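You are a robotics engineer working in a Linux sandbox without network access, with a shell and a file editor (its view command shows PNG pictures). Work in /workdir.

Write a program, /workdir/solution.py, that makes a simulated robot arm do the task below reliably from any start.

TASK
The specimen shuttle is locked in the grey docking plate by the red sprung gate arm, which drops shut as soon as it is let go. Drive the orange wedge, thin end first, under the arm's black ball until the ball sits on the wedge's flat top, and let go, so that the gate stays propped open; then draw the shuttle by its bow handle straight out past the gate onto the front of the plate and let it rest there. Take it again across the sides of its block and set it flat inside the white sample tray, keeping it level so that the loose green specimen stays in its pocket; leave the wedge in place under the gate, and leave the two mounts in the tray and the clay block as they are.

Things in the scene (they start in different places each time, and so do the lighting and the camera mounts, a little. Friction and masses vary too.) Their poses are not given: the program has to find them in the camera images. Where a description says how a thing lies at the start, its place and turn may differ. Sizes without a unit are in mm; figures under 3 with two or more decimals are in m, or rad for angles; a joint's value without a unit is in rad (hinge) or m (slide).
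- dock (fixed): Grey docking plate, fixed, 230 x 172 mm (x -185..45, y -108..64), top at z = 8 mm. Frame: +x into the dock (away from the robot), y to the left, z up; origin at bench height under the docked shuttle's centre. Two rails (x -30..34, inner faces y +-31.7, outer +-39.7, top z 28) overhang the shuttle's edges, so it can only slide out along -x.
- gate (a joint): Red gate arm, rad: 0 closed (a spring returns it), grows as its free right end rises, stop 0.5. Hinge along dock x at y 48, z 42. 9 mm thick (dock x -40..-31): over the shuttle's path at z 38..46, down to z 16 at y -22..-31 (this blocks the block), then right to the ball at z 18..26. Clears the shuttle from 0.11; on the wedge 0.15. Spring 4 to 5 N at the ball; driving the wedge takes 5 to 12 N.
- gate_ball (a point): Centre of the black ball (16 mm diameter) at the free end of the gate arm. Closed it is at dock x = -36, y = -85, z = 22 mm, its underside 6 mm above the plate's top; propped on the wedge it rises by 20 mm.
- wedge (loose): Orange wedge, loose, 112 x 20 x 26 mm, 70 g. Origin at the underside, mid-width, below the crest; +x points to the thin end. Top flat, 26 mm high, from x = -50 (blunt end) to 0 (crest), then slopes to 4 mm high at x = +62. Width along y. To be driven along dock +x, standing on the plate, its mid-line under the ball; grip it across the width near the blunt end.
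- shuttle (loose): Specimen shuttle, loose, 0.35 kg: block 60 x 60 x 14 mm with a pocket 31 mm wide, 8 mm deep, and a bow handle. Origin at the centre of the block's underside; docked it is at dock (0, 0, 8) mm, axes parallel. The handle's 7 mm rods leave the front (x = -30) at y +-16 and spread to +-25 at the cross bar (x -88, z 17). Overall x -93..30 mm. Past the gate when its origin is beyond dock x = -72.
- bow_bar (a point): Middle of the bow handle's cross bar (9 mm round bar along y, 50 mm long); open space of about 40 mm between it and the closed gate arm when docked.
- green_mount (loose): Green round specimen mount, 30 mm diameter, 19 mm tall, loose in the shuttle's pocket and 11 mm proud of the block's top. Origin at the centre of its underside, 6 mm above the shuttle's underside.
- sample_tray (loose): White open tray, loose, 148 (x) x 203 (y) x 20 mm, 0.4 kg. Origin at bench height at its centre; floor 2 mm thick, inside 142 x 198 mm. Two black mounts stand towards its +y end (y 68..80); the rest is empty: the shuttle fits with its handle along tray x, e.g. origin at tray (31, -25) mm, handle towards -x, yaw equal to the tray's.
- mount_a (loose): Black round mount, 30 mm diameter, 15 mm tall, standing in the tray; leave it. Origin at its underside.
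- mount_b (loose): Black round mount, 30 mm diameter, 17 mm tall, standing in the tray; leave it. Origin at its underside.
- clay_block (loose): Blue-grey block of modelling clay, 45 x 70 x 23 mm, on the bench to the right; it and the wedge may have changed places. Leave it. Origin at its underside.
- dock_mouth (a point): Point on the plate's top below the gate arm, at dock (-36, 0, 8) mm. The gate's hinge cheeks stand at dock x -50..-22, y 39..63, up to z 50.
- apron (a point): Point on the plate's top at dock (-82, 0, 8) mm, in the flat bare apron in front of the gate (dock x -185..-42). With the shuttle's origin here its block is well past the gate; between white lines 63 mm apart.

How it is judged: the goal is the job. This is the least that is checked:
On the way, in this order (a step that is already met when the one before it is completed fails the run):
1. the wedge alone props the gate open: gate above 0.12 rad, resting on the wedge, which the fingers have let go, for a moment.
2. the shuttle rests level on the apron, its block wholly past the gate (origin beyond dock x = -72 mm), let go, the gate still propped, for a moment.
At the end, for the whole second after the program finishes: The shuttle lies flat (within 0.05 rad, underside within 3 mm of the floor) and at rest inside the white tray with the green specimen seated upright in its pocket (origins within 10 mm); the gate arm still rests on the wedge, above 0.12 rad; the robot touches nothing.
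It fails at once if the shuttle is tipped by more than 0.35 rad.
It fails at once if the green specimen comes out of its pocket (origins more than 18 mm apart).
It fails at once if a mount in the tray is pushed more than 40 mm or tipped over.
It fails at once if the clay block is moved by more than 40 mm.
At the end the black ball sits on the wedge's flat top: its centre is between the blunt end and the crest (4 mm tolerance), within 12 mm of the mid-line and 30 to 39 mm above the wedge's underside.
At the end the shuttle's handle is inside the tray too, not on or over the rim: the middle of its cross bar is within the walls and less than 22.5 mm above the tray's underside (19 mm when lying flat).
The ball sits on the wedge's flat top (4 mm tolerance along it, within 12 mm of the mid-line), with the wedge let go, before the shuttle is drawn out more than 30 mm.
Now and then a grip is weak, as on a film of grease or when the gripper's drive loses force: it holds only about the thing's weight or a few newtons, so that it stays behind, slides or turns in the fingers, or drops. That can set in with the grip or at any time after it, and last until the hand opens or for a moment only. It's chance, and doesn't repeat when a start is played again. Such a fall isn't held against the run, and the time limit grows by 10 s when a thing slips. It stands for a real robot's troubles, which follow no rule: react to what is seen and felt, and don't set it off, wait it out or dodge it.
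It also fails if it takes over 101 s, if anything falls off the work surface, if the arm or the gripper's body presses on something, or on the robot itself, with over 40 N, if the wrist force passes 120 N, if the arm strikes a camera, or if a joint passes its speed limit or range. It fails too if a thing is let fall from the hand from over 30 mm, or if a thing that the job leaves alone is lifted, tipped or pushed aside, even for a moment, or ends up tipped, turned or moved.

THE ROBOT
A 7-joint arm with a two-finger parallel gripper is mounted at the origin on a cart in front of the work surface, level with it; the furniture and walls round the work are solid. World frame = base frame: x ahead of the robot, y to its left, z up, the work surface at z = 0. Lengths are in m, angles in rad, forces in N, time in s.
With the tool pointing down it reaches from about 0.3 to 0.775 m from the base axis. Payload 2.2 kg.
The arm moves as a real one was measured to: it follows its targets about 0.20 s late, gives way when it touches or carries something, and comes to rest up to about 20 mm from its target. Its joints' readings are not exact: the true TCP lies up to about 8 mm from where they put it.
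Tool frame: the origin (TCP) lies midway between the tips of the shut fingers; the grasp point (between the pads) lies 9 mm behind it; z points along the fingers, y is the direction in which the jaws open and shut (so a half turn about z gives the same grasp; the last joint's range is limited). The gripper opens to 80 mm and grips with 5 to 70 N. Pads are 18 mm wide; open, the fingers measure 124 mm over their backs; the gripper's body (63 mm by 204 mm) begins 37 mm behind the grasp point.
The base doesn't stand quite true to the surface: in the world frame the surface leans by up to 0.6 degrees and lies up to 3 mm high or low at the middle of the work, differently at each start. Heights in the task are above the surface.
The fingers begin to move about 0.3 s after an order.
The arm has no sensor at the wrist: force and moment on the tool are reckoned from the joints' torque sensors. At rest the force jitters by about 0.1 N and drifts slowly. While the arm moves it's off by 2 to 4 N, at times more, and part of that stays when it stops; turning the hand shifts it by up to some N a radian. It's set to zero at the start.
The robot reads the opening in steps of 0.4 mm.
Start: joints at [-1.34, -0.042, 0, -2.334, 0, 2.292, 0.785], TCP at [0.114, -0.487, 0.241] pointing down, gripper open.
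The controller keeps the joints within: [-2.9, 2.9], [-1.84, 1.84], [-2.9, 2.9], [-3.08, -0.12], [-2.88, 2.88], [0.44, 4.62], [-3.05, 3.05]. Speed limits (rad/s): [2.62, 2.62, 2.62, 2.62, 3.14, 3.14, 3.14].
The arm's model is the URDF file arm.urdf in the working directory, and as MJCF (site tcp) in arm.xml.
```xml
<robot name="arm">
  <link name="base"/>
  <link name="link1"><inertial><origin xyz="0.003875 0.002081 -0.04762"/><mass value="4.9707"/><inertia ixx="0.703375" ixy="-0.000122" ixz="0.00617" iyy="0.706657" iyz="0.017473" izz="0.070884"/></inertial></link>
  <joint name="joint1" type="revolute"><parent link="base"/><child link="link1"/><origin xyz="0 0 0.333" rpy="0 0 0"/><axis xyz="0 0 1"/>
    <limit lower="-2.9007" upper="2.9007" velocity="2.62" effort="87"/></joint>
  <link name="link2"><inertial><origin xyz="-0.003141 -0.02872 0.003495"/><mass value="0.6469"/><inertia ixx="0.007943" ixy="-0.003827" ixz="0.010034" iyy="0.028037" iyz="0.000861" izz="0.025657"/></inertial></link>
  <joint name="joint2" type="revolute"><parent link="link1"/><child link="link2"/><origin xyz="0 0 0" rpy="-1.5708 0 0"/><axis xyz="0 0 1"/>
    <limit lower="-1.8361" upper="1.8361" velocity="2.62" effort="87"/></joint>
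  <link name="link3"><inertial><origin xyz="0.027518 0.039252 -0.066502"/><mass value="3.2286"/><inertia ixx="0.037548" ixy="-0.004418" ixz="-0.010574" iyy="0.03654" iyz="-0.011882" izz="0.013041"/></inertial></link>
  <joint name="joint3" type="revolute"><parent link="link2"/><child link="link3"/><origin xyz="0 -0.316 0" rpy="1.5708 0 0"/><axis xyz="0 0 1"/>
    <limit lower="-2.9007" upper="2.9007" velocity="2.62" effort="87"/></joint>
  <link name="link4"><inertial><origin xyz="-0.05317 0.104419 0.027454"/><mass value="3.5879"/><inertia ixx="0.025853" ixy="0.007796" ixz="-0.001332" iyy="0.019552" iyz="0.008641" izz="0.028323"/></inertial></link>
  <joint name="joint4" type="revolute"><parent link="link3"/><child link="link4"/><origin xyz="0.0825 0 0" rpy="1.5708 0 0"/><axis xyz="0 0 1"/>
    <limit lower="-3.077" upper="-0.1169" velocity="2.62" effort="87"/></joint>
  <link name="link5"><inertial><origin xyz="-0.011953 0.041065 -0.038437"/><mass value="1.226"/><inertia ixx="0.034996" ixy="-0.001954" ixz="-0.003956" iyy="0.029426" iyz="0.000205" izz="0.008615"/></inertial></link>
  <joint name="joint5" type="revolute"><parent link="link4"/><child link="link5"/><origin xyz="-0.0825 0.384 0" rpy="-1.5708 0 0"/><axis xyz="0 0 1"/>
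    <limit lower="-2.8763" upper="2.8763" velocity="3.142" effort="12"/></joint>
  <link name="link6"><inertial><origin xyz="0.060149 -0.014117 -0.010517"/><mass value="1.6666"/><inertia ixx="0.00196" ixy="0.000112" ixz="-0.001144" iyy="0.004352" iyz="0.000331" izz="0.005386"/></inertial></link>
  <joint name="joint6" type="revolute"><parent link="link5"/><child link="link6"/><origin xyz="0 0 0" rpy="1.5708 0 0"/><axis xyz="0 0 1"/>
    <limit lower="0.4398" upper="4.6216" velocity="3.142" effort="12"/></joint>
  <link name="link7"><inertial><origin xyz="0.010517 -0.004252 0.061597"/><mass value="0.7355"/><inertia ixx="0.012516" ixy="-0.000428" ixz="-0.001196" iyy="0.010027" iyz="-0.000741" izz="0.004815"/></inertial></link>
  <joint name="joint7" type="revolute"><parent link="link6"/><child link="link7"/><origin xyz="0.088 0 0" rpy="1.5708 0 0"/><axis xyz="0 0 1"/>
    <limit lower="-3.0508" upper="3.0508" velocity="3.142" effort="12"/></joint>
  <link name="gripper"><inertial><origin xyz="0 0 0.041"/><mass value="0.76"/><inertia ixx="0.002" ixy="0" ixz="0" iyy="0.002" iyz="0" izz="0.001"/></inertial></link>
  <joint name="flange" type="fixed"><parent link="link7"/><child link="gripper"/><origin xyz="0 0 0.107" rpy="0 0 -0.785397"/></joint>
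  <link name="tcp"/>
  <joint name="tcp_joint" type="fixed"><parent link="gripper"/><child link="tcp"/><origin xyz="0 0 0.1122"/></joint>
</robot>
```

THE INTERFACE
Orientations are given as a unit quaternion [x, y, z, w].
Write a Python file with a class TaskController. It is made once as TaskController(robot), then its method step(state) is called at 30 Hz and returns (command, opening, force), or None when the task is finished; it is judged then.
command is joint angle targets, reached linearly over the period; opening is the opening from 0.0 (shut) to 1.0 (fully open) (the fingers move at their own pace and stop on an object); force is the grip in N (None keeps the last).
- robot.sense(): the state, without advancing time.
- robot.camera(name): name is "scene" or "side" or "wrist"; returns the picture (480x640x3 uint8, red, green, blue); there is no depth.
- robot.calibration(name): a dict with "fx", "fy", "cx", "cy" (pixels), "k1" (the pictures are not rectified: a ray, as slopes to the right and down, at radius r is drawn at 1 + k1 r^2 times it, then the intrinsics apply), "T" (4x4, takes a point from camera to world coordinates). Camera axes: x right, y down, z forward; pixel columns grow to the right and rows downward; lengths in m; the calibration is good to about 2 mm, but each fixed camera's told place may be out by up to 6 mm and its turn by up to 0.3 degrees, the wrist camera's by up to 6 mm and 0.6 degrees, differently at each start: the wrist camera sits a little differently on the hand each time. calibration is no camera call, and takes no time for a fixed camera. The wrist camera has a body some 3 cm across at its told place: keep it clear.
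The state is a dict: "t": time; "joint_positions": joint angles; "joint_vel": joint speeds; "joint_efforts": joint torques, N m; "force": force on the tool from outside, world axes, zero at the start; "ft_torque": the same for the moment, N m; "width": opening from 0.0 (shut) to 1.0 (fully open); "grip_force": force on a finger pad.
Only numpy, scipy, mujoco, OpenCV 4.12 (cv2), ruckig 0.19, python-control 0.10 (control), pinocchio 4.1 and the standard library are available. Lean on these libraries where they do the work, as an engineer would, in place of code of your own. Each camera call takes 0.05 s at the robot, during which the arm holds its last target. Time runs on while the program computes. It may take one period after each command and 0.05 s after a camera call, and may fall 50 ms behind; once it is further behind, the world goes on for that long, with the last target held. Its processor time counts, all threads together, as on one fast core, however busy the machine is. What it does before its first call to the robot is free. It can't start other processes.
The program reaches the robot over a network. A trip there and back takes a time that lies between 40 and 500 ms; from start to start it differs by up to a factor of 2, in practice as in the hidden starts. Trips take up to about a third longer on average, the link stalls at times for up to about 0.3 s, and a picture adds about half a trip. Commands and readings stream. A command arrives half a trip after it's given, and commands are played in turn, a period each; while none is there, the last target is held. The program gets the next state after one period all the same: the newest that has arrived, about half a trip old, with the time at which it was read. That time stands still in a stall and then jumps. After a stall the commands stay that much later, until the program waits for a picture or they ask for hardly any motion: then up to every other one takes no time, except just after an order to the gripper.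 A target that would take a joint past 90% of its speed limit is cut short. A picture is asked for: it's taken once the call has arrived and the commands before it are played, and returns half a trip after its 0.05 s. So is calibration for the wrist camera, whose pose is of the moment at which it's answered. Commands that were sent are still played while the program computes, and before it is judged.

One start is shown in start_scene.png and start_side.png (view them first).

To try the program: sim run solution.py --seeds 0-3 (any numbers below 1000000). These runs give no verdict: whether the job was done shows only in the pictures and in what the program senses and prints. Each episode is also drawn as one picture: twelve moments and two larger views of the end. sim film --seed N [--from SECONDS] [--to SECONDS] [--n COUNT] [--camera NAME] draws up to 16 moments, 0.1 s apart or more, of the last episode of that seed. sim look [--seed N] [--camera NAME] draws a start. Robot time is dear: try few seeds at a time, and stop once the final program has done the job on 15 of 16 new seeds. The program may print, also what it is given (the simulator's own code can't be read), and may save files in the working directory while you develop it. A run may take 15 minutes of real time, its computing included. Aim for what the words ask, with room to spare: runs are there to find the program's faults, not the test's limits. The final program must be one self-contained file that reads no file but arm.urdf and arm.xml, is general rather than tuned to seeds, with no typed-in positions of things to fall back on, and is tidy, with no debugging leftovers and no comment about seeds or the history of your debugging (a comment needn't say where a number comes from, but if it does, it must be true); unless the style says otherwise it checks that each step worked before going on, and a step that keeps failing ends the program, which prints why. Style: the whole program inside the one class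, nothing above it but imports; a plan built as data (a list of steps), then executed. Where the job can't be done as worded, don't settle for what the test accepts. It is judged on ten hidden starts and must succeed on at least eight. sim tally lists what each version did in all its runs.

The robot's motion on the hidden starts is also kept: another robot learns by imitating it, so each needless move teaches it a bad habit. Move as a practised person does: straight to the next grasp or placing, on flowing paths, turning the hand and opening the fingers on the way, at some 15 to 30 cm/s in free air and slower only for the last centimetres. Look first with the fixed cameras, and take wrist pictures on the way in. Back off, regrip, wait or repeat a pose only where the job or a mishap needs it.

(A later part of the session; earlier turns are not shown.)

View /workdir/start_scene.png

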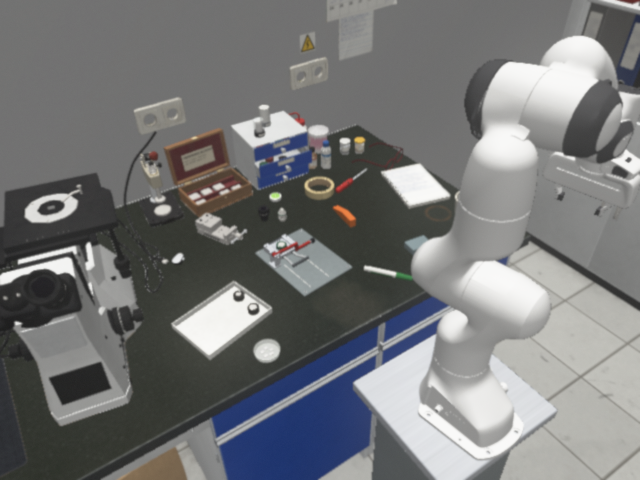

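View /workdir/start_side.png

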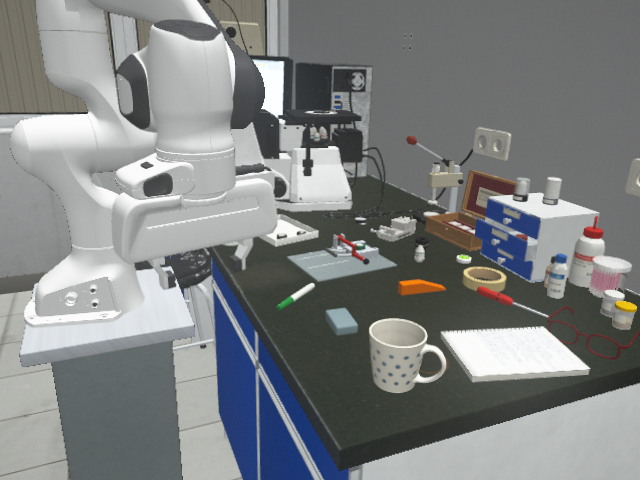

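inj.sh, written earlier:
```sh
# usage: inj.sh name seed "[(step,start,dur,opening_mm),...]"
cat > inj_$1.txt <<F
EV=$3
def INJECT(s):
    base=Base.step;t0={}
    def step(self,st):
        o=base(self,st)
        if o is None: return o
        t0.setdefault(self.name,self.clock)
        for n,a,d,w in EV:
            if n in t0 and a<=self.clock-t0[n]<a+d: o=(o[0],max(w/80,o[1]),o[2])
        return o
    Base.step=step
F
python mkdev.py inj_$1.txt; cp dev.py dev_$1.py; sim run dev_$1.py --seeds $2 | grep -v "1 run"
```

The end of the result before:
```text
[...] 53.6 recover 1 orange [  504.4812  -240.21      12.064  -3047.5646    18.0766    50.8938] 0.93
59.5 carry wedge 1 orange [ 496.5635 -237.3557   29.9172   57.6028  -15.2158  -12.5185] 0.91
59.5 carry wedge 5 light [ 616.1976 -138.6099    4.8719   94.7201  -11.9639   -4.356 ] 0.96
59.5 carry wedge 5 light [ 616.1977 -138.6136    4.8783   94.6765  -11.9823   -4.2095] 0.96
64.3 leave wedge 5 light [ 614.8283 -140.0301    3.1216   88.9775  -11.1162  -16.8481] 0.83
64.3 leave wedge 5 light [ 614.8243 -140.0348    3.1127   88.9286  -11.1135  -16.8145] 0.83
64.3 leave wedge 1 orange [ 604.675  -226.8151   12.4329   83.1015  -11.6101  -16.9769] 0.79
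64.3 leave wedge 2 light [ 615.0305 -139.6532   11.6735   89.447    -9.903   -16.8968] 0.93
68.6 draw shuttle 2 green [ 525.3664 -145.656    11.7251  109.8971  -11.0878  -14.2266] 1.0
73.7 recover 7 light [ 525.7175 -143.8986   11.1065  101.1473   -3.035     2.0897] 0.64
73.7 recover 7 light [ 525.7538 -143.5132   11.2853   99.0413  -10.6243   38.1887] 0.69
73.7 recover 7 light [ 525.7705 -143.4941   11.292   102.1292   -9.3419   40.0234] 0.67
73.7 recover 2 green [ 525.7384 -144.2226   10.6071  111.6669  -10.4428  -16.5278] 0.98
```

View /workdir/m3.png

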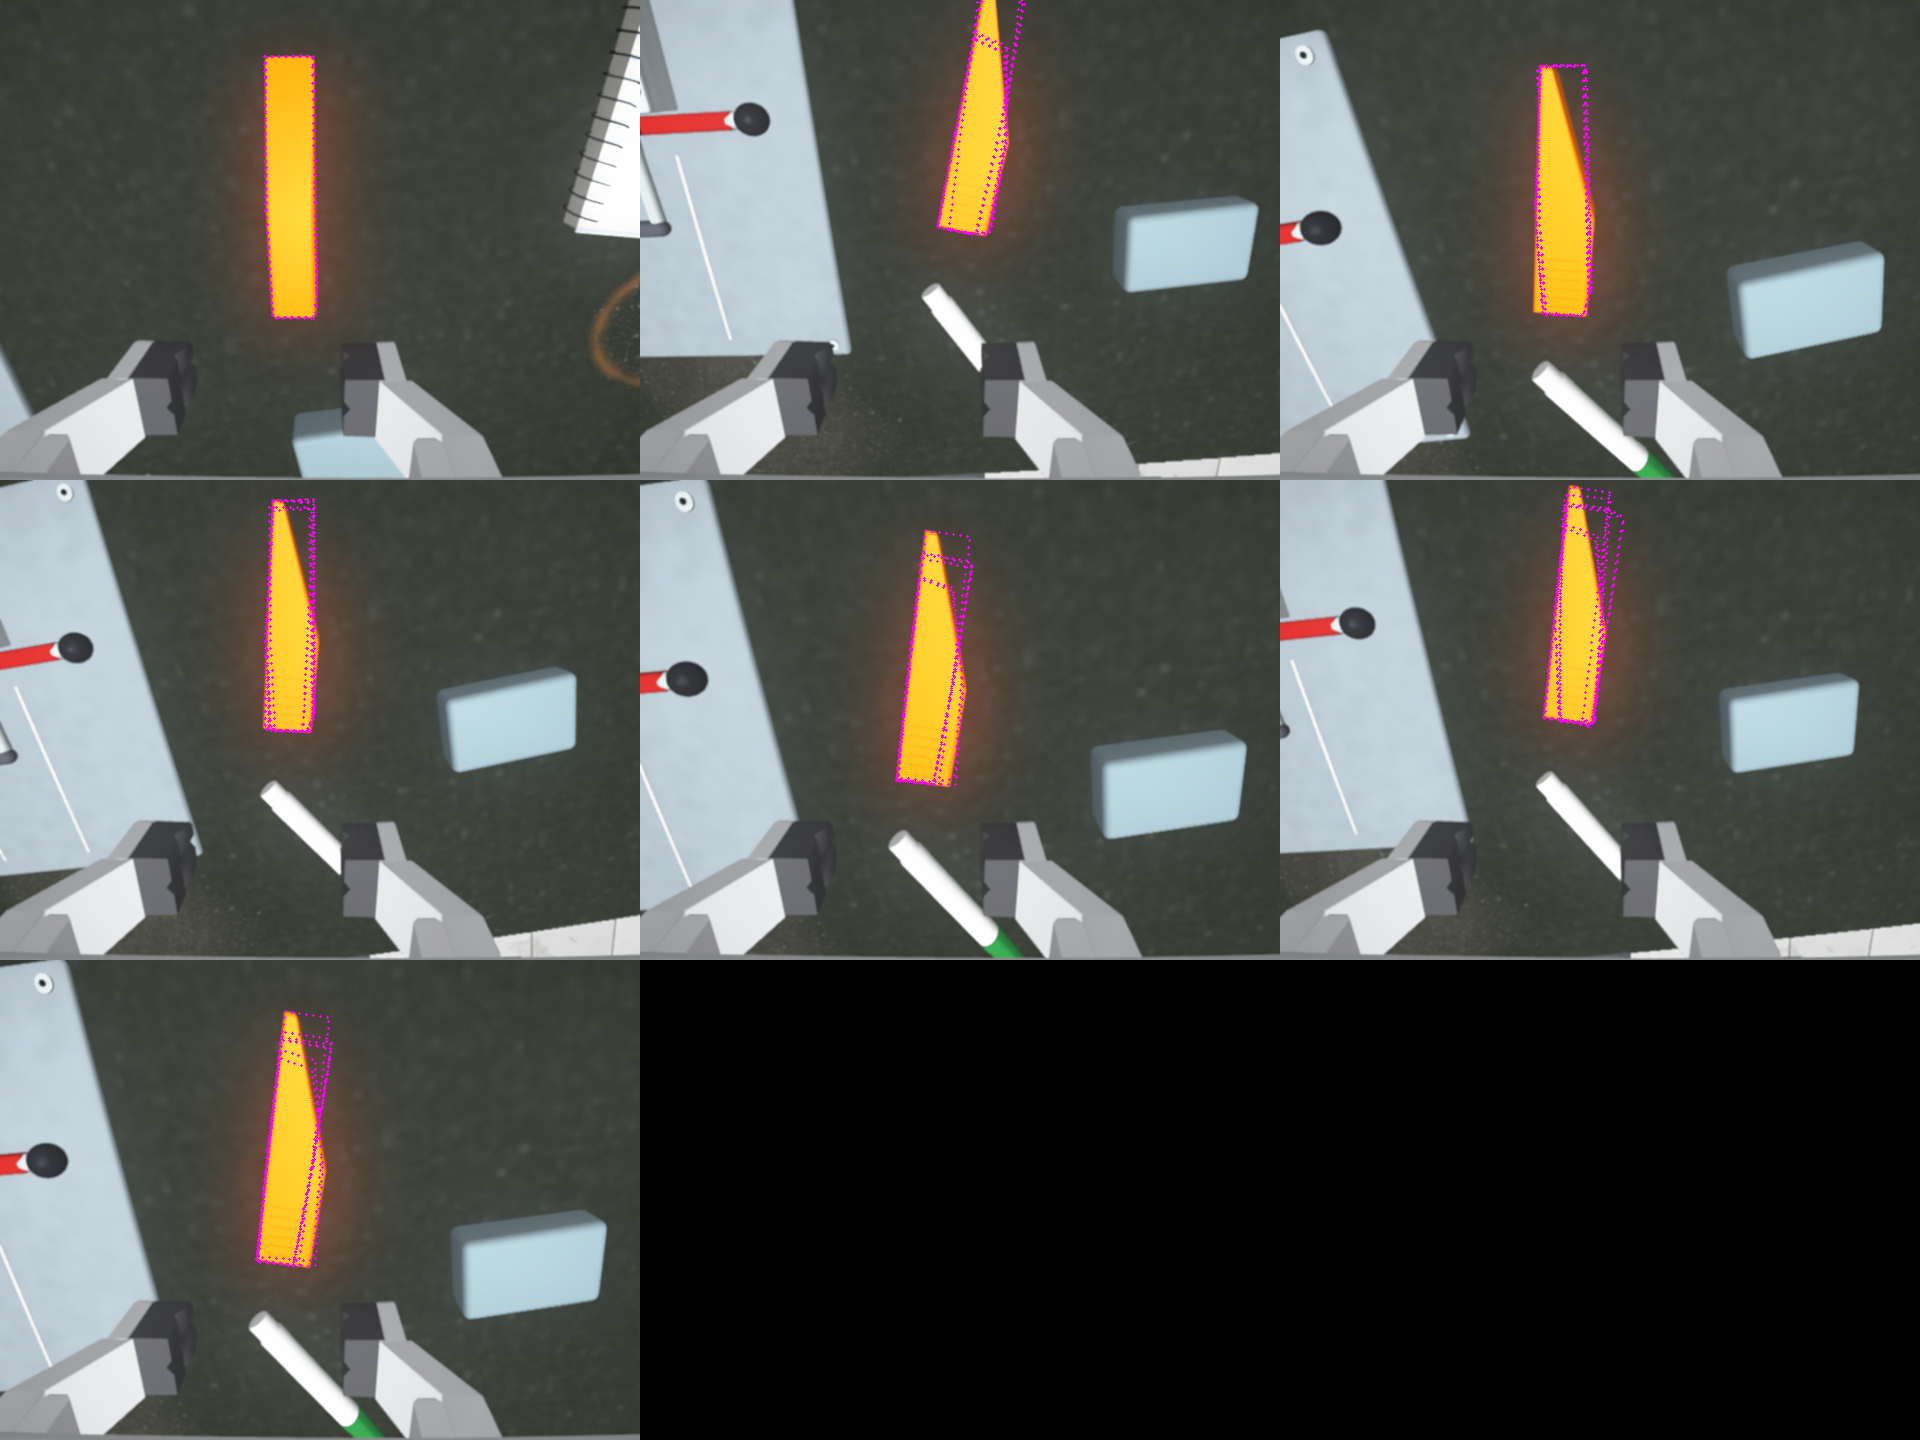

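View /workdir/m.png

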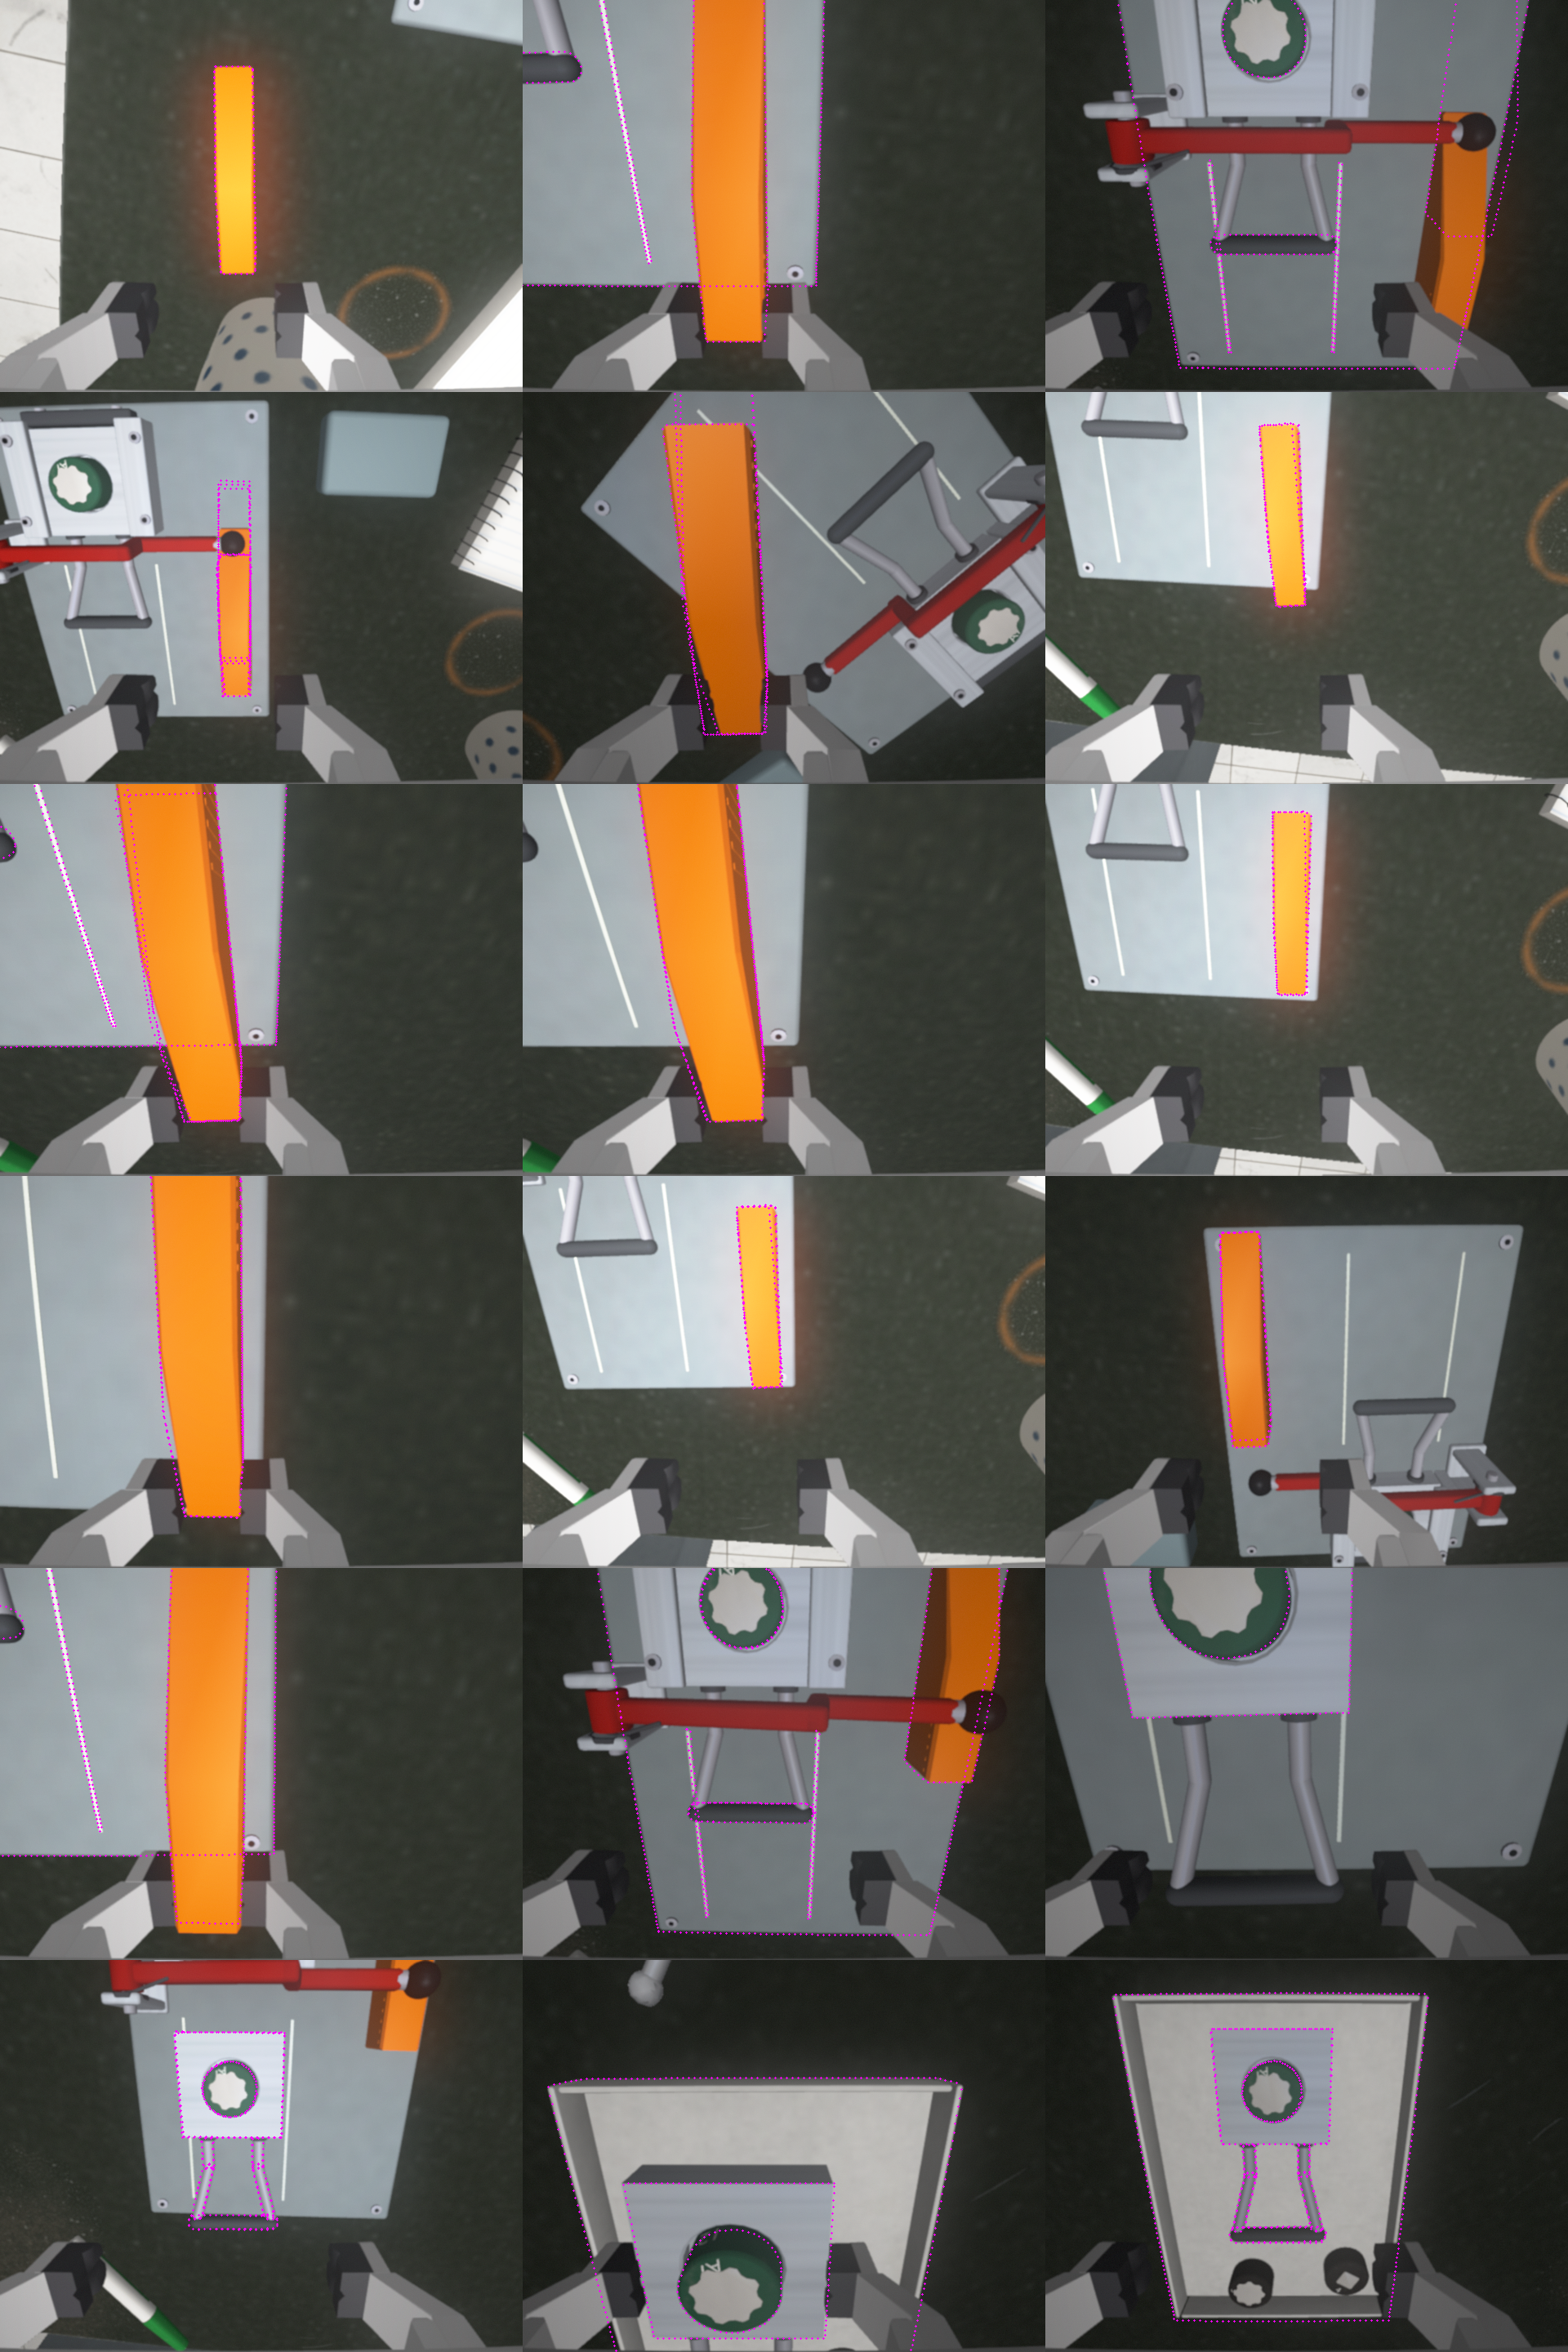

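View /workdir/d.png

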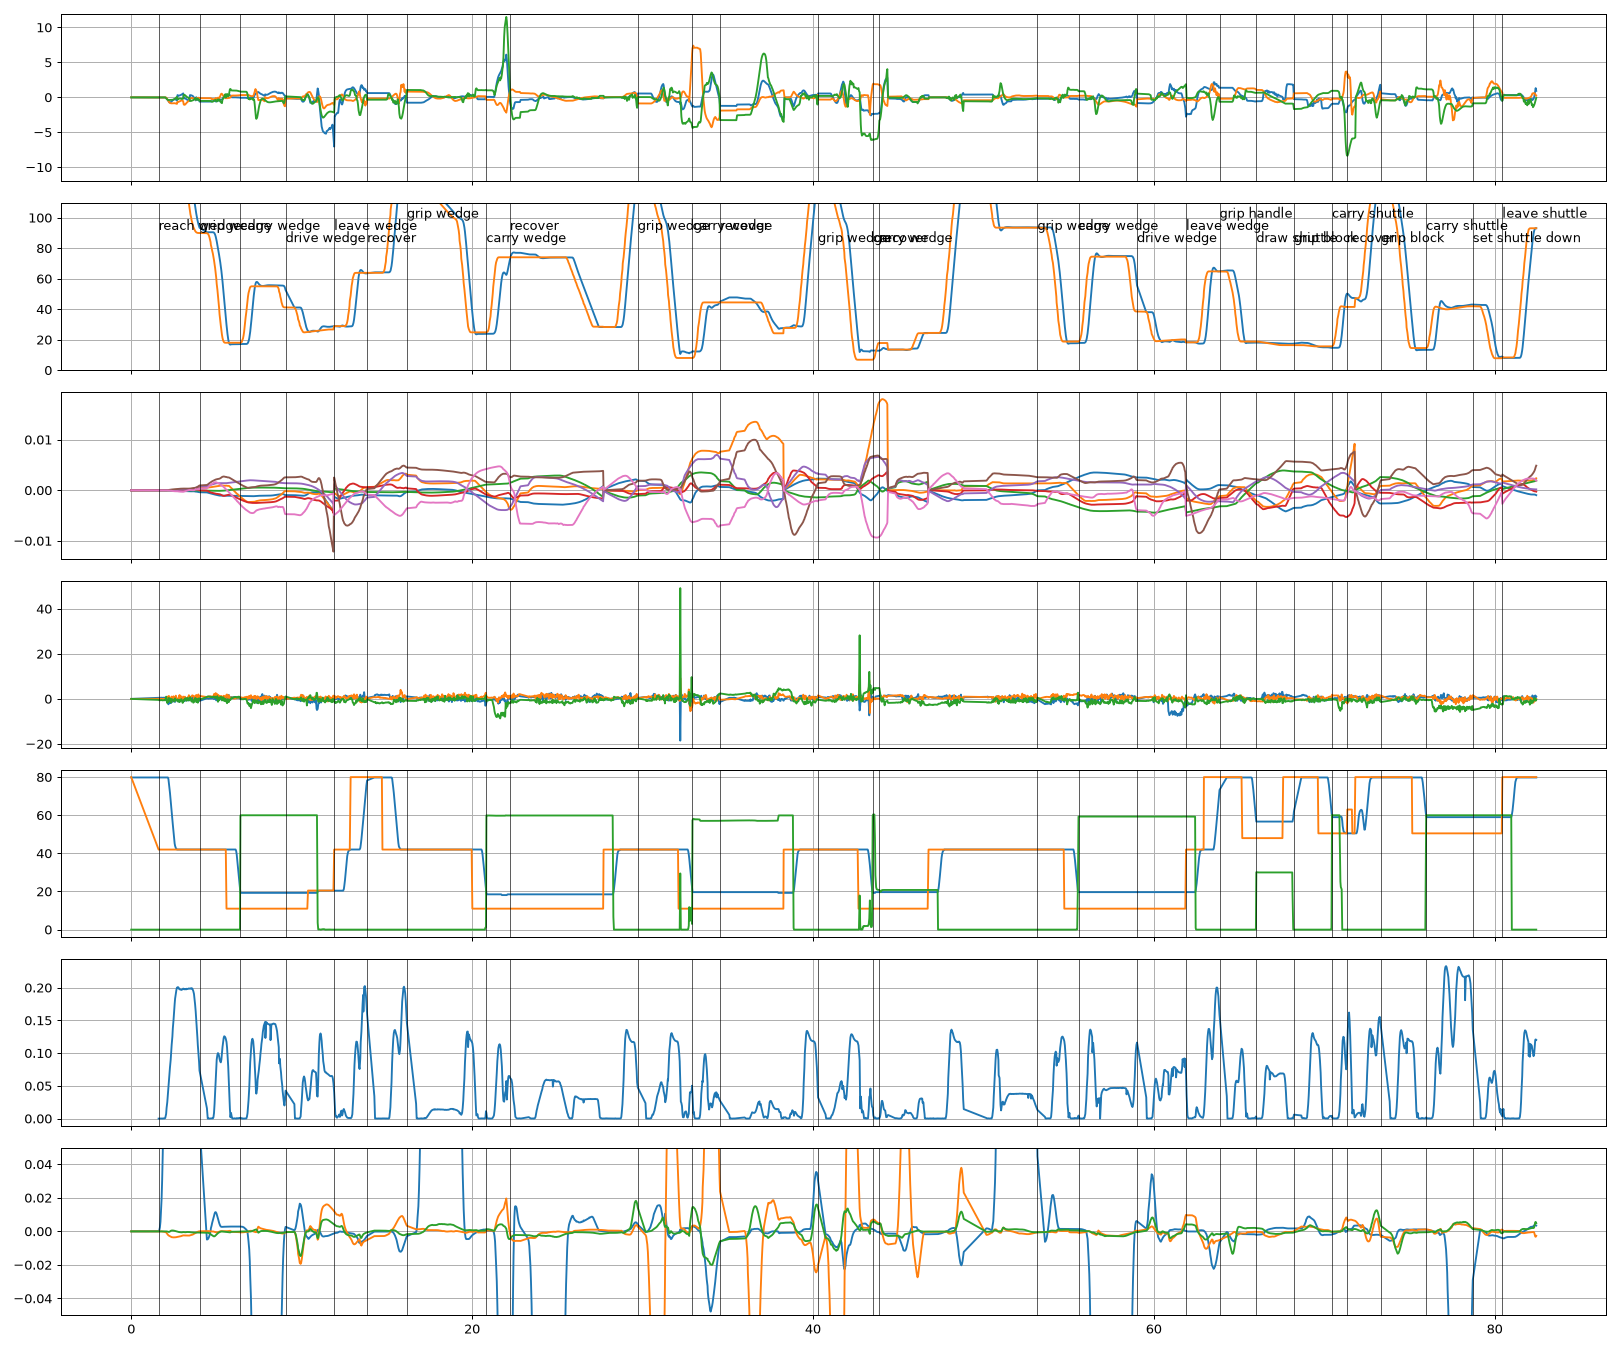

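```bash
cd /workdir && wc -l solution.py && sed -n 1,520p solution.py
```

```bash
cd /workdir && sed -n '521,$p' solution.py
```

```bash
cd /workdir && cat mkdev.py inj.sh show.py off.py ed.py; ls; sim tally
```

```text
1012 solution.py
import contextlib
import itertools
from collections import Counter, deque, namedtuple

import cv2
import mujoco
import numpy as np
import ruckig
from scipy.ndimage import maximum_filter
from scipy.spatial.transform import Rotation


class TaskController:
    """Props the gate with the wedge, draws the shuttle out and sets it in the tray.

    Poses are 4x4 matrices in the world as the joint readings report it. The hand's
    frame is the tool frame turned z-up: x points to the camera's side of the fingers.
    """

    Step = namedtuple("Step", "name action done recover resume")
    Shape = namedtuple("Shape", "points channel sign")  # convex; sign +1: brighter inside
    View = namedtuple("View", "T focal centre k1 channels free")

    class Mishap(Exception):
        """A step did not work; the message says why."""

    DT = 1 / 30
    TRIES = 4
    MM = 1e-3

    # The arm behaves as a joint spring plus a spring at the flange, with dry friction.
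    JOINT_STIFFNESS = np.array([40, 30, 50, 25, 35, 25, 10.0])
    JOINT_DAMPING = np.array([4.5, 7.4, 5.5, 5.9, 3.4, 2.6, 1.3])
    FLANGE_STIFFNESS = np.array([400, 400, 400, 15, 15, 15.0])
    FLANGE_DAMPING = np.array([37, 37, 37, 2, 2, 2.0])
    FRICTION = np.array([0.8, 1.04, 0.7, 0.8, 0.8, 0.6, 0.36])
    SAG = np.array([0, 0, -3.6])  # weight at the hand that the controller does not carry, N
    FLANGE_TO_TCP = 0.1122
    JOINT_LOW = np.array([-2.9, -1.84, -2.9, -3.08, -2.88, 0.44, -3.05]) + 0.02
    JOINT_HIGH = np.array([2.9, 1.84, 2.9, -0.12, 2.88, 4.62, 3.05]) - 0.02
    REACH = (0.3, 0.775)
    STROKE = 0.080
    SURVEY_ERROR = 0.028  # how far off a place found with the fixed cameras may be

    # Speeds, m/s
    FAST, CARRY, NEAR, SLIDE, TOUCH = 0.30, 0.22, 0.12, 0.07, 0.03

    # In the dock's frame, m
    PLATE_TOP = 0.008
    BALL = np.array([-0.036, -0.086, 0.042])  # when propped
    DRIVE_START = -0.128  # of the wedge's crest
    DRIVE_END = -0.024
    DRAWN = -0.088  # of the shuttle's origin

    # Where the TCP goes on each thing, in its own frame, m
    WEDGE_GRIP = (-0.040, 0, 0.013)
    WEDGE_VIEW = (-0.022, 0, 0.09)
    HANDLE_GRIP = (-0.087, 0, 0.008)
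    BLOCK_GRIP = (-0.006, 0, 0.004)
    WEDGE_WIDTH, HANDLE_WIDTH, BLOCK_WIDTH = 0.020, 0.057, 0.0595
    WEDGE_OPENING = 0.042
    WEDGE_WEIGHT, SHUTTLE_WEIGHT, DRIVE_FORCE = 0.7, 3.6, 5.0

    # Free places for the shuttle in the tray's frame (x, y, yaw), each with a wall in the wrist camera's view
    TRAY_PLACES = [(0.0315, -0.025, 0), (-0.0315, -0.025, np.pi), (0, -0.055, -np.pi / 2)]
    TRAY_FLOOR = 0.002

    def __init__(self, robot):
        cv2.setNumThreads(1)
        self.robot = robot
        self.model = mujoco.MjModel.from_xml_path("arm.xml")
        self.data = mujoco.MjData(self.model)
        self.build_shapes()
        Step = self.Step
        wedge, shuttle = self.recover_wedge, self.recover_shuttle
        self.plan = [
            # name, action, skipped if, recovery after a mishap, step to resume at
            Step("survey", self.survey, None, None, "survey"),
            Step("reach wedge", self.reach_wedge, None, wedge, "grip wedge"),
            Step("grip wedge", self.grip_wedge, lambda: self.holding() or self.gate_propped(), wedge, "grip wedge"),
            Step("carry wedge", self.carry_wedge, self.gate_propped, wedge, "grip wedge"),
            Step("drive wedge", self.drive_wedge, self.gate_propped, wedge, "grip wedge"),
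            Step("leave wedge", self.leave_wedge, None, wedge, "grip wedge"),
            Step("grip handle", self.grip_handle, self.shuttle_out, shuttle, "grip handle"),
            Step("draw shuttle", self.draw_shuttle, self.shuttle_out, shuttle, "grip handle"),
            Step("grip block", self.grip_block, self.shuttle_in_tray, shuttle, "grip block"),
            Step("carry shuttle", self.carry_shuttle, self.shuttle_in_tray, shuttle, "grip block"),
            Step("set shuttle down", self.set_shuttle_down, self.shuttle_in_tray, shuttle, "grip block"),
            Step("leave shuttle", self.leave_shuttle, None, shuttle, "grip block"),
        ]
        self.program = self.execute()
        self.state = None
        self.opening, self.grip_force = self.STROKE, 20.0
        self.held_width = None

    # ------------------------------------------------------------------ execution

    def step(self, state):
        if self.state is None:
            self.start_servo(state)
        self.observe(state)
        try:
            next(self.program)
        except StopIteration:
            return None
        return self.servo(), self.opening / self.STROKE, self.grip_force

    def execute(self):
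        """Runs the plan; after a mishap, the step's recovery and then the step it names."""
        names = [step.name for step in self.plan]
        failures = Counter()
        index, recovering = 0, False
        while index < len(self.plan):
            step = self.plan[index]
            try:
                if recovering:
                    if step.recover:
                        yield from step.recover()
                    index, recovering = names.index(step.resume), False
                else:
                    if not (step.done and step.done()):
                        yield from step.action()
                    index += 1
            except self.Mishap as mishap:
                failures[step.name] += 1
                print(f"{self.clock:.1f} s, {step.name}: {mishap}")
                if failures[step.name] >= self.TRIES:
                    print(f"Giving up: '{step.name}' failed {self.TRIES} times.")
                    return
                recovering = True
        print(f"Done at {self.clock:.1f} s.")

    def require(self, condition, why):
        if not condition:
            raise self.Mishap(why)

    # ------------------------------------------------------------------ the steps

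    def survey(self):
        """Finds the things with the fixed cameras and the wrist camera's true mount."""
        views, times = [], [self.robot.sense()["t"]]
        for name in ("scene", "side"):
            views.append(self.fixed_view(name))
            times.append(self.robot.sense()["t"])
        self.delay = np.clip(times[2] - times[1], 0.15, 0.8) - 0.02
        self.calibrate_wrist()
        self.dock, self.tray = self.find_dock_and_tray(views[0])
        self.wedge = self.find_wedge(views)
        self.observe(self.robot.sense(), after_picture=True)
        yield

    def reach_wedge(self):
        self.opening = self.WEDGE_OPENING
        above = self.wedge @ self.pose(*self.WEDGE_VIEW)
        yield from self.move((above, self.FAST))
        self.see_wedge(self.wrist_view())
        self.dock[2, 3] = self.wedge[2, 3]

    def grip_wedge(self):
        yield from self.approach(self.wedge @ self.pose(*self.WEDGE_GRIP))
        yield from self.grip(self.wedge, self.WEDGE_WIDTH, 60.0)

    def carry_wedge(self):
        """Brings the wedge just above the plate, in line with the ball."""
        start = self.hand_for(self.on_track(self.DRIVE_START, 0.016))
        held = self.hand() @ self.in_hand
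        x, y, _, yaw, _, _ = self.coordinates(np.linalg.inv(self.dock) @ held)
        if self.near_ball(held):
            if abs(yaw) < 0.1 and abs(y - self.BALL[1]) < 0.006:
                return  # in line already: drive on from here
            legs = [(self.hand_for(held @ self.pose(self.DRIVE_START - x)), self.SLIDE), (start, self.SLIDE)]
        elif np.linalg.norm(self.hand()[:2, 3] - start[:2, 3]) < 0.02 and abs(yaw) < 0.2:
            legs = [(self.at_height(self.hand(), start[2, 3]), self.NEAR), (start, self.NEAR)]
        else:
            height = self.dock[2, 3] + self.wedge_carry_height(start) + self.WEDGE_GRIP[2]
            legs = [(self.at_height(self.hand(), height), self.NEAR),
                    (self.at_height(start, height), self.CARRY), (start, self.NEAR)]
        self.load = np.array([0, 0, -self.WEDGE_WEIGHT])
        yield from self.move(*legs, give=0.012, each=lambda: self.require(not self.grip_is_weak(), "the grip went weak"))
        view = self.wrist_view()
        seen = self.see_in_hand(self.wedge_shapes, view)
        self.see_dock(self.masked(view, self.wedge_shapes, self.hand() @ self.in_hand), self.SURVEY_ERROR)
        self.require(seen and self.wedge_well_held(), "the wedge has shifted in the fingers")

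    def drive_wedge(self):
        def crest():
            return (np.linalg.inv(self.dock) @ self.pose(*self.reference[:6]) @ self.in_hand)[:3, 3]

        def expect_push():
            x, _, z = crest()
            if z < self.PLATE_TOP + 0.002:
                self.touch()
                push = self.DRIVE_FORCE * np.clip((x + 0.062 - self.BALL[0]) / 0.006, 0, 1)
                self.load = self.dock[:3, :3] @ [-push, 0, 1.0]

        def shortfall():
            return self.error @ self.dock[:3, 0]

        stops = [(self.DRIVE_END, -0.001, self.SLIDE)]
        if crest()[2] > self.PLATE_TOP + 0.004 and crest()[0] < self.DRIVE_START + 0.035:
            stops = [(self.DRIVE_START, 0.004, self.SLIDE), (self.DRIVE_START + 0.004, -0.001, self.TOUCH)] + stops
        yield from self.move(*[(self.hand_for(self.on_track(x, z)), speed) for x, z, speed in stops], each=expect_push)
        yield from self.wait(self.delay / 2)
        yield from self.wait(2.5, until=lambda: shortfall() < 0.003)
        self.require(shortfall() < 0.007, "the wedge will not go in")

    def leave_wedge(self):
        """Lets go, moves over the handle, and checks from there that the gate is propped."""
        if self.held_width:
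            yield from self.release(self.WEDGE_OPENING)
            self.wedge = self.hand() @ self.in_hand
        above = self.dock @ self.pose(z=self.PLATE_TOP + 0.045) @ self.pose(*self.HANDLE_GRIP)
        clear = self.at_height(self.hand(), max(above[2, 3], self.reference[2]))

        def open_when_clear():
            if self.reference[2] > above[2, 3] - 0.02:
                self.opening = self.STROKE

        yield from self.move((clear, self.NEAR), (above, self.CARRY), each=open_when_clear)
        view = self.wrist_view()
        self.see_dock(view, 0.008)
        self.wedge, match = self.fit_on_plate(self.wedge_shapes, self.wedge, view, 0.012)
        self.require(match > 0.4 and self.gate_propped(), "the ball is not on the wedge's flat top")
        self.shuttle = self.dock @ self.pose(z=self.PLATE_TOP)
        self.see_shuttle_on_plate(view)

    def grip_handle(self):
        """Takes the bow handle by the two ends of its cross bar."""
        yield from self.approach(self.shuttle @ self.pose(*self.HANDLE_GRIP))
        yield from self.grip(self.shuttle, self.HANDLE_WIDTH, 30.0)

    def draw_shuttle(self):
        out = self.dock @ self.pose(self.DRAWN, 0, self.PLATE_TOP)
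        self.load = self.dock[:3, :3] @ [1.0, 0, 0]
        yield from self.move((self.hand_for(out), self.SLIDE))
        yield from self.wait(2.0, until=lambda: self.error @ self.dock[:3, 0] > -0.004)
        yield from self.release(self.STROKE)
        self.shuttle = self.hand() @ self.in_hand
        self.see_shuttle_on_plate(self.wrist_view())
        self.require(self.shuttle_out(), "the shuttle did not come out past the gate")

    def grip_block(self):
        yield from self.approach(self.shuttle @ self.pose(*self.BLOCK_GRIP))
        yield from self.grip(self.shuttle, self.BLOCK_WIDTH, 60.0)

    def carry_shuttle(self):
        """Carries the shuttle low, round the gate's hinge, to above its place in the tray."""
        places = [self.pose(x, y, self.TRAY_FLOOR, yaw) for x, y, yaw in self.TRAY_PLACES]
        self.tray[2, 3] = self.dock[2, 3] + 0.001
        self.place = max(places, key=lambda p: (self.tray @ p)[:3, 0] @ self.shuttle[:3, 0])
        above = self.hand_for(self.raised(self.tray @ self.place, 0.033))
        height = max(above[2, 3], self.hand()[2, 3] + 0.02)
        lifted = self.at_height(self.hand(), height)
        legs = [(lifted, self.NEAR)]
        here, there = (np.linalg.inv(self.dock) @ T for T in (lifted, above))
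        if here[1, 3] < 0.09 and there[0, 3] > here[0, 3] - 0.05:
            here[1, 3] = min(0.13, there[1, 3])
            legs.append((self.dock @ here, self.CARRY))
        legs.append((above, self.CARRY))
        self.load = np.array([0, 0, -self.SHUTTLE_WEIGHT])
        yield from self.move(*legs)
        view = self.wrist_view()
        self.require(self.see_in_hand(self.shuttle_shapes, view), "the shuttle is not seen between the fingers")
        self.see_tray(self.masked(view, self.shuttle_shapes, self.hand() @ self.in_hand), self.SURVEY_ERROR)

    def set_shuttle_down(self):
        down = self.tray @ self.place
        stops = ((0.025, self.NEAR), (0.005, self.SLIDE), (0, self.TOUCH))
        yield from self.move(*[(self.hand_for(self.raised(down, height)), speed) for height, speed in stops])
        self.load = np.zeros(3)
        self.touch()
        yield from self.wait(self.delay)
        self.require(self.error[2] > -0.008, "the shuttle stopped above the tray's floor")

    def leave_shuttle(self):
        if self.held_width:
            yield from self.release(self.STROKE)
            self.shuttle = self.hand() @ self.in_hand
            yield from self.look_down_on(self.shuttle @ self.pose(-0.045), 0.09)
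            view = self.wrist_view()
            self.see_tray(self.masked(view, self.shuttle_shapes, self.shuttle), 0.02)
            self.see_shuttle(view, 0.1)
        self.require(self.shuttle_in_tray(), "the shuttle does not lie flat inside the tray")

    # ------------------------------------------------------------------ what has been seen to be done

    def gate_propped(self):
        x, y, z, _ = np.linalg.inv(self.wedge) @ self.dock @ [*self.BALL, 1]
        return -0.047 < x < -0.004 and abs(y) < 0.007 and abs(z - 0.034) < 0.005

    def shuttle_out(self):
        return (np.linalg.inv(self.dock) @ self.shuttle)[0, 3] < -0.079

    def shuttle_in_tray(self):
        inside = np.linalg.inv(self.tray) @ self.shuttle
        ends = np.vstack([self.box((30,), (-30, 30), (0,)), self.box((-88,), (-25, 25), (17,))])
        ends = ends @ inside[:3, :3].T + inside[:3, 3]
        return inside[2, 2] > np.cos(0.045) and inside[2, 3] < 0.007 and (abs(ends[:, :2]) < (0.071, 0.099)).all()

    # ------------------------------------------------------------------ recovery

    def recover_wedge(self):
        """Goes on if the wedge is still well held; else puts it down and looks for it from above."""
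        yield from self.stand_still()
        if self.holding() and not self.near_ball(self.hand() @ self.in_hand):
            seen = self.see_in_hand(self.wedge_shapes, self.wrist_view())
            if seen and self.wedge_well_held() and not self.grip_is_weak():
                return
            yield from self.move((self.at_height(self.hand_for_wedge_rest(), self.reference[2]), self.NEAR))
        if self.held_width:
            self.wedge = yield from self.put_down(self.WEDGE_OPENING)
        self.opening = self.WEDGE_OPENING
        yield from self.look_down_on(self.wedge @ self.pose(*self.WEDGE_GRIP), 0.12)
        try:
            self.see_wedge(self.wrist_view())
        except self.Mishap:
            self.wedge = self.find_wedge([self.fixed_view("scene"), self.fixed_view("side")])
            yield from self.look_down_on(self.wedge @ self.pose(*self.WEDGE_VIEW), self.WEDGE_VIEW[2])
            self.see_wedge(self.wrist_view())

    def hand_for_wedge_rest(self):
        """Where a drooping wedge can be set down flat without dragging its tip up the plate's edge."""
        tip = self.hand() @ self.in_hand @ [0.062, 0, 0, 1]
        rest = self.on_track(self.DRIVE_START, 0) if self.over_plate(*tip[:2]) else self.wedge
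        return rest @ self.pose(*self.WEDGE_GRIP)

    def recover_shuttle(self):
        """Puts down whatever is still held, and looks for the shuttle from above."""
        yield from self.stand_still()
        if self.held_width:
            self.shuttle = yield from self.put_down(self.STROKE)
        self.opening = self.STROKE
        yield from self.look_down_on(self.shuttle @ self.pose(-0.045), 0.11)
        view = self.wrist_view()
        if np.linalg.norm(self.shuttle[:2, 3] - self.tray[:2, 3]) < 0.12:
            with contextlib.suppress(self.Mishap):
                self.see_tray(view, self.SURVEY_ERROR)
        self.see_shuttle(view, 0.8)
        x, y, _, yaw, _, _ = self.coordinates(np.linalg.inv(self.dock) @ self.shuttle)
        if x > -0.15 and abs(y) < 0.02 and abs(yaw) < 0.3:
            self.see_shuttle_on_plate(view)

    def stand_still(self):
        """Lets the readings catch up with the commands, and stops straining against anything."""
        for _ in range(round((self.delay + self.slack) / self.DT)):
            yield
        if np.linalg.norm(self.error) > 0.005 or self.free_trim is not None:
            self.free_trim = np.zeros(7)
            self.relax()

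    def put_down(self, opening):
        """Lowers a thing still in the fingers until it is borne; returns about where it is."""
        if self.holding():
            self.held_width = None
            self.touch()
            resting = self.support_height(*self.hand()[:2, 3]) + np.linalg.inv(self.in_hand)[2, 3]
            lowest = self.at_height(self.hand(), resting - 0.004)
            yield from self.move((lowest, self.TOUCH), until=lambda: self.error[2] < -0.006)
            yield from self.stand_still()
            self.last_held = self.hand() @ self.in_hand
        yield from self.release(opening)
        x, y, _, yaw, _, _ = self.coordinates(self.last_held)
        return self.pose(x, y, self.support_height(x, y), yaw)

    def look_down_on(self, target, height):
        above = self.at_height(target, self.dock[2, 3] + height)
        yield from self.move((self.at_height(self.hand(), above[2, 3]), self.NEAR), (above, self.CARRY))

    # ------------------------------------------------------------------ hand work

    def on_track(self, crest, height):
        """The wedge's pose in line with the ball, at a height above the plate."""
        return self.dock @ self.pose(crest, self.BALL[1], self.PLATE_TOP + height)

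    def hand_for(self, thing):
        """The hand's pose that puts the held thing at this pose."""
        return thing @ np.linalg.inv(self.in_hand)

    def wedge_carry_height(self, goal):
        """Just above the low things, unless the wedge's tip would swing near the gate's top."""
        start, end = self.reference[:6], self.reference_for(goal)[:6]
        for share in np.linspace(0, 1, 25):
            held = self.pose(*(start + share * (end - start))) @ self.in_hand
            x, y, _, _ = np.linalg.inv(self.dock) @ held @ [0.062, 0, 0, 1]
            if x > -0.075 and y > -0.065:
                return 0.058
        return 0.037

    def approach(self, grasp):
        """Lines the hand up while it is still high, then goes straight down."""
        drop = self.reference[2] - grasp[2, 3]
        legs = [(grasp, self.NEAR)]
        if drop > 0.02:
            legs.insert(0, (self.raised(grasp, 0.75 * drop), self.CARRY))
        yield from self.move(*legs)
        yield from self.wait(1.2, until=lambda: not 0.003 < np.linalg.norm(self.error) < 0.008)
        self.require(np.linalg.norm(self.error) < 0.006, "the fingers are blocked")

    def grip(self, thing, width, force):
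        """Closes on a thing, but no further than a little past its width; once more if it feels weak."""
        before = self.opening
        for last_try in (False, True):
            self.opening, self.grip_force = width - 0.009, force
            yield from self.wait(self.delay + 1.5, until=lambda: self.width() < width + 0.002)
            yield from self.wait(0.3, until=lambda: not self.grip_is_weak())
            found = self.width()
            self.require(abs(found - width) < 0.004, f"the fingers closed to {found / self.MM:.1f} mm")
            if last_try or not self.grip_is_weak():
                break
            print(f"{self.clock:.1f} s: the grip is weak, gripping again")
            yield from self.release(before)
        self.held_width = found
        self.last_held = thing
        self.in_hand = np.linalg.inv(self.hand()) @ thing
        self.in_hand[1, 3] = 0  # the pads centre it

    def holding(self):
        return self.held_width is not None and self.width() > self.held_width - 0.004

    def grip_is_weak(self):
        return self.state["grip_force"] < 0.6 * self.grip_force

    def wedge_well_held(self):
        x, _, z, _, pitch, _ = self.coordinates(np.linalg.inv(self.in_hand)) - (*self.WEDGE_GRIP, 0, 0, 0)
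        return abs(x) < 0.006 and -0.005 < z < 0.006 and abs(pitch) < 0.14

    def near_ball(self, wedge):
        """Whether the wedge's thin end is under the ball or about to be."""
        x, y, _, yaw, _, _ = self.coordinates(np.linalg.inv(self.dock) @ wedge)
        x, y = x + 0.062 * np.cos(yaw), y + 0.062 * np.sin(yaw)
        on_plate = wedge[2, 3] < self.dock[2, 3] + self.PLATE_TOP + 0.006
        return on_plate and abs(yaw) < 0.6 and -0.05 < x < 0.07 and abs(y - self.BALL[1]) < 0.02

    def release(self, opening):
        """Takes the strain out of the arm, so that it does not spring away, and opens."""
        self.held_width, self.opening = None, opening
        self.relax()
        start = self.width()
        yield from self.wait(self.delay + 1.2,
                             until=lambda: self.width() > min(start + 0.004, opening - 0.002))
        self.require(self.width() > min(start + 0.002, opening - 0.003), "the fingers did not open")

    def wait(self, seconds, until=lambda: False):
        for _ in range(round(seconds / self.DT)):
            if until():
                return
            yield
            self.watch_grip()

    def watch_grip(self):
        if self.held_width:
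            self.require(self.holding(), "it slipped out of the fingers")
            self.last_held = self.hand() @ self.in_hand

    def move(self, *legs, give=0.03, each=lambda: None, until=lambda: False):
        """Runs straight legs (pose, speed), each starting while the one before slows down.

        Brakes if the grip is lost or the arm is pushed further than give off its path.
        """
        origin = point = self.reference.copy()
        timeline, start, end = [], 0.0, 0.0
        for target, speed in legs:
            goal = self.reference_for(target)
            profile = self.profile(point, goal, speed)
            if timeline:
                start = max(start, end - min(0.4, 0.5 * timeline[-1][1].duration, 0.6 * profile.duration))
            timeline.append((start, profile, goal - point))
            point, end = goal, max(end, start + profile.duration)
        time, rate, mishap = 0.0, 1.0, None
        while time < end and rate > 0:
            time += rate * self.DT
            self.reference = origin + sum(
                change * profile.at_time(np.clip(time - begin, 0, profile.duration))[0][0]
                for begin, profile, change in timeline)
            yield
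            try:
                self.watch_grip()
                each()
                self.require(np.linalg.norm(self.error) < give, "the arm is held back")
            except self.Mishap as found:
                mishap = mishap or found
            if mishap or rate < 1 or until():
                rate -= self.DT / 0.25  # brake along the path
        if mishap:
            raise mishap

    @staticmethod
    def profile(start, goal, speed):
        """Jerk-limited progress from 0 to 1 along a leg."""
        length = max(np.linalg.norm(goal[:3] - start[:3]), 1e-4)
        swing = np.arctan2(goal[1], goal[0]) - np.arctan2(start[1], start[0])
        turn = max(abs(goal[3] - start[3] - swing), 1.5 * np.abs(goal[4:] - start[4:]).max(), 1e-4)
        limits = np.minimum(np.array([speed, 0.7, 3.5]) / length, np.array([1.6, 3.0, 12.0]) / turn)
        request, result = ruckig.InputParameter(1), ruckig.Trajectory(1)
        request.current_position, request.target_position = [0.0], [1.0]
        request.max_velocity, request.max_acceleration, request.max_jerk = ([v] for v in limits)
        ruckig.Ruckig(1).calculate(request, result)
        return result

    def reference_for(self, T):
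        """The reference for a hand pose.

        The hand leans less if the wrist would go straight; the yaw is wound, and the elbow
        swung if need be, so that the last joint stays off its stops.
        """
        x = np.r_[self.coordinates(T), 0.0]
        bearing = np.arctan2(x[1], x[0])
        middle = bearing + np.pi / 4
        if abs(self.wrap(x[3] - self.reference[3])) < 0.4:
            middle = self.reference[3]
        x[3] = middle + self.wrap(x[3] - middle)
        upright = np.array([bearing, 0.4, 0, -2.1, 0, 2.5, bearing + np.pi / 4 - x[3]])
        q = self.inverse_kinematics(x, upright, 10)
        while q[5] > 3.04 and np.abs(x[4:6]).max() > 0.02:
            x[4:6] *= 0.8
            q = self.inverse_kinematics(x, upright, 10)
        while abs(q[6]) > 2.94 and abs(x[6]) < 1.5:
            x[6] -= 0.05 * np.sign(q[6])
            q = self.inverse_kinematics(x, q)
        return x
```

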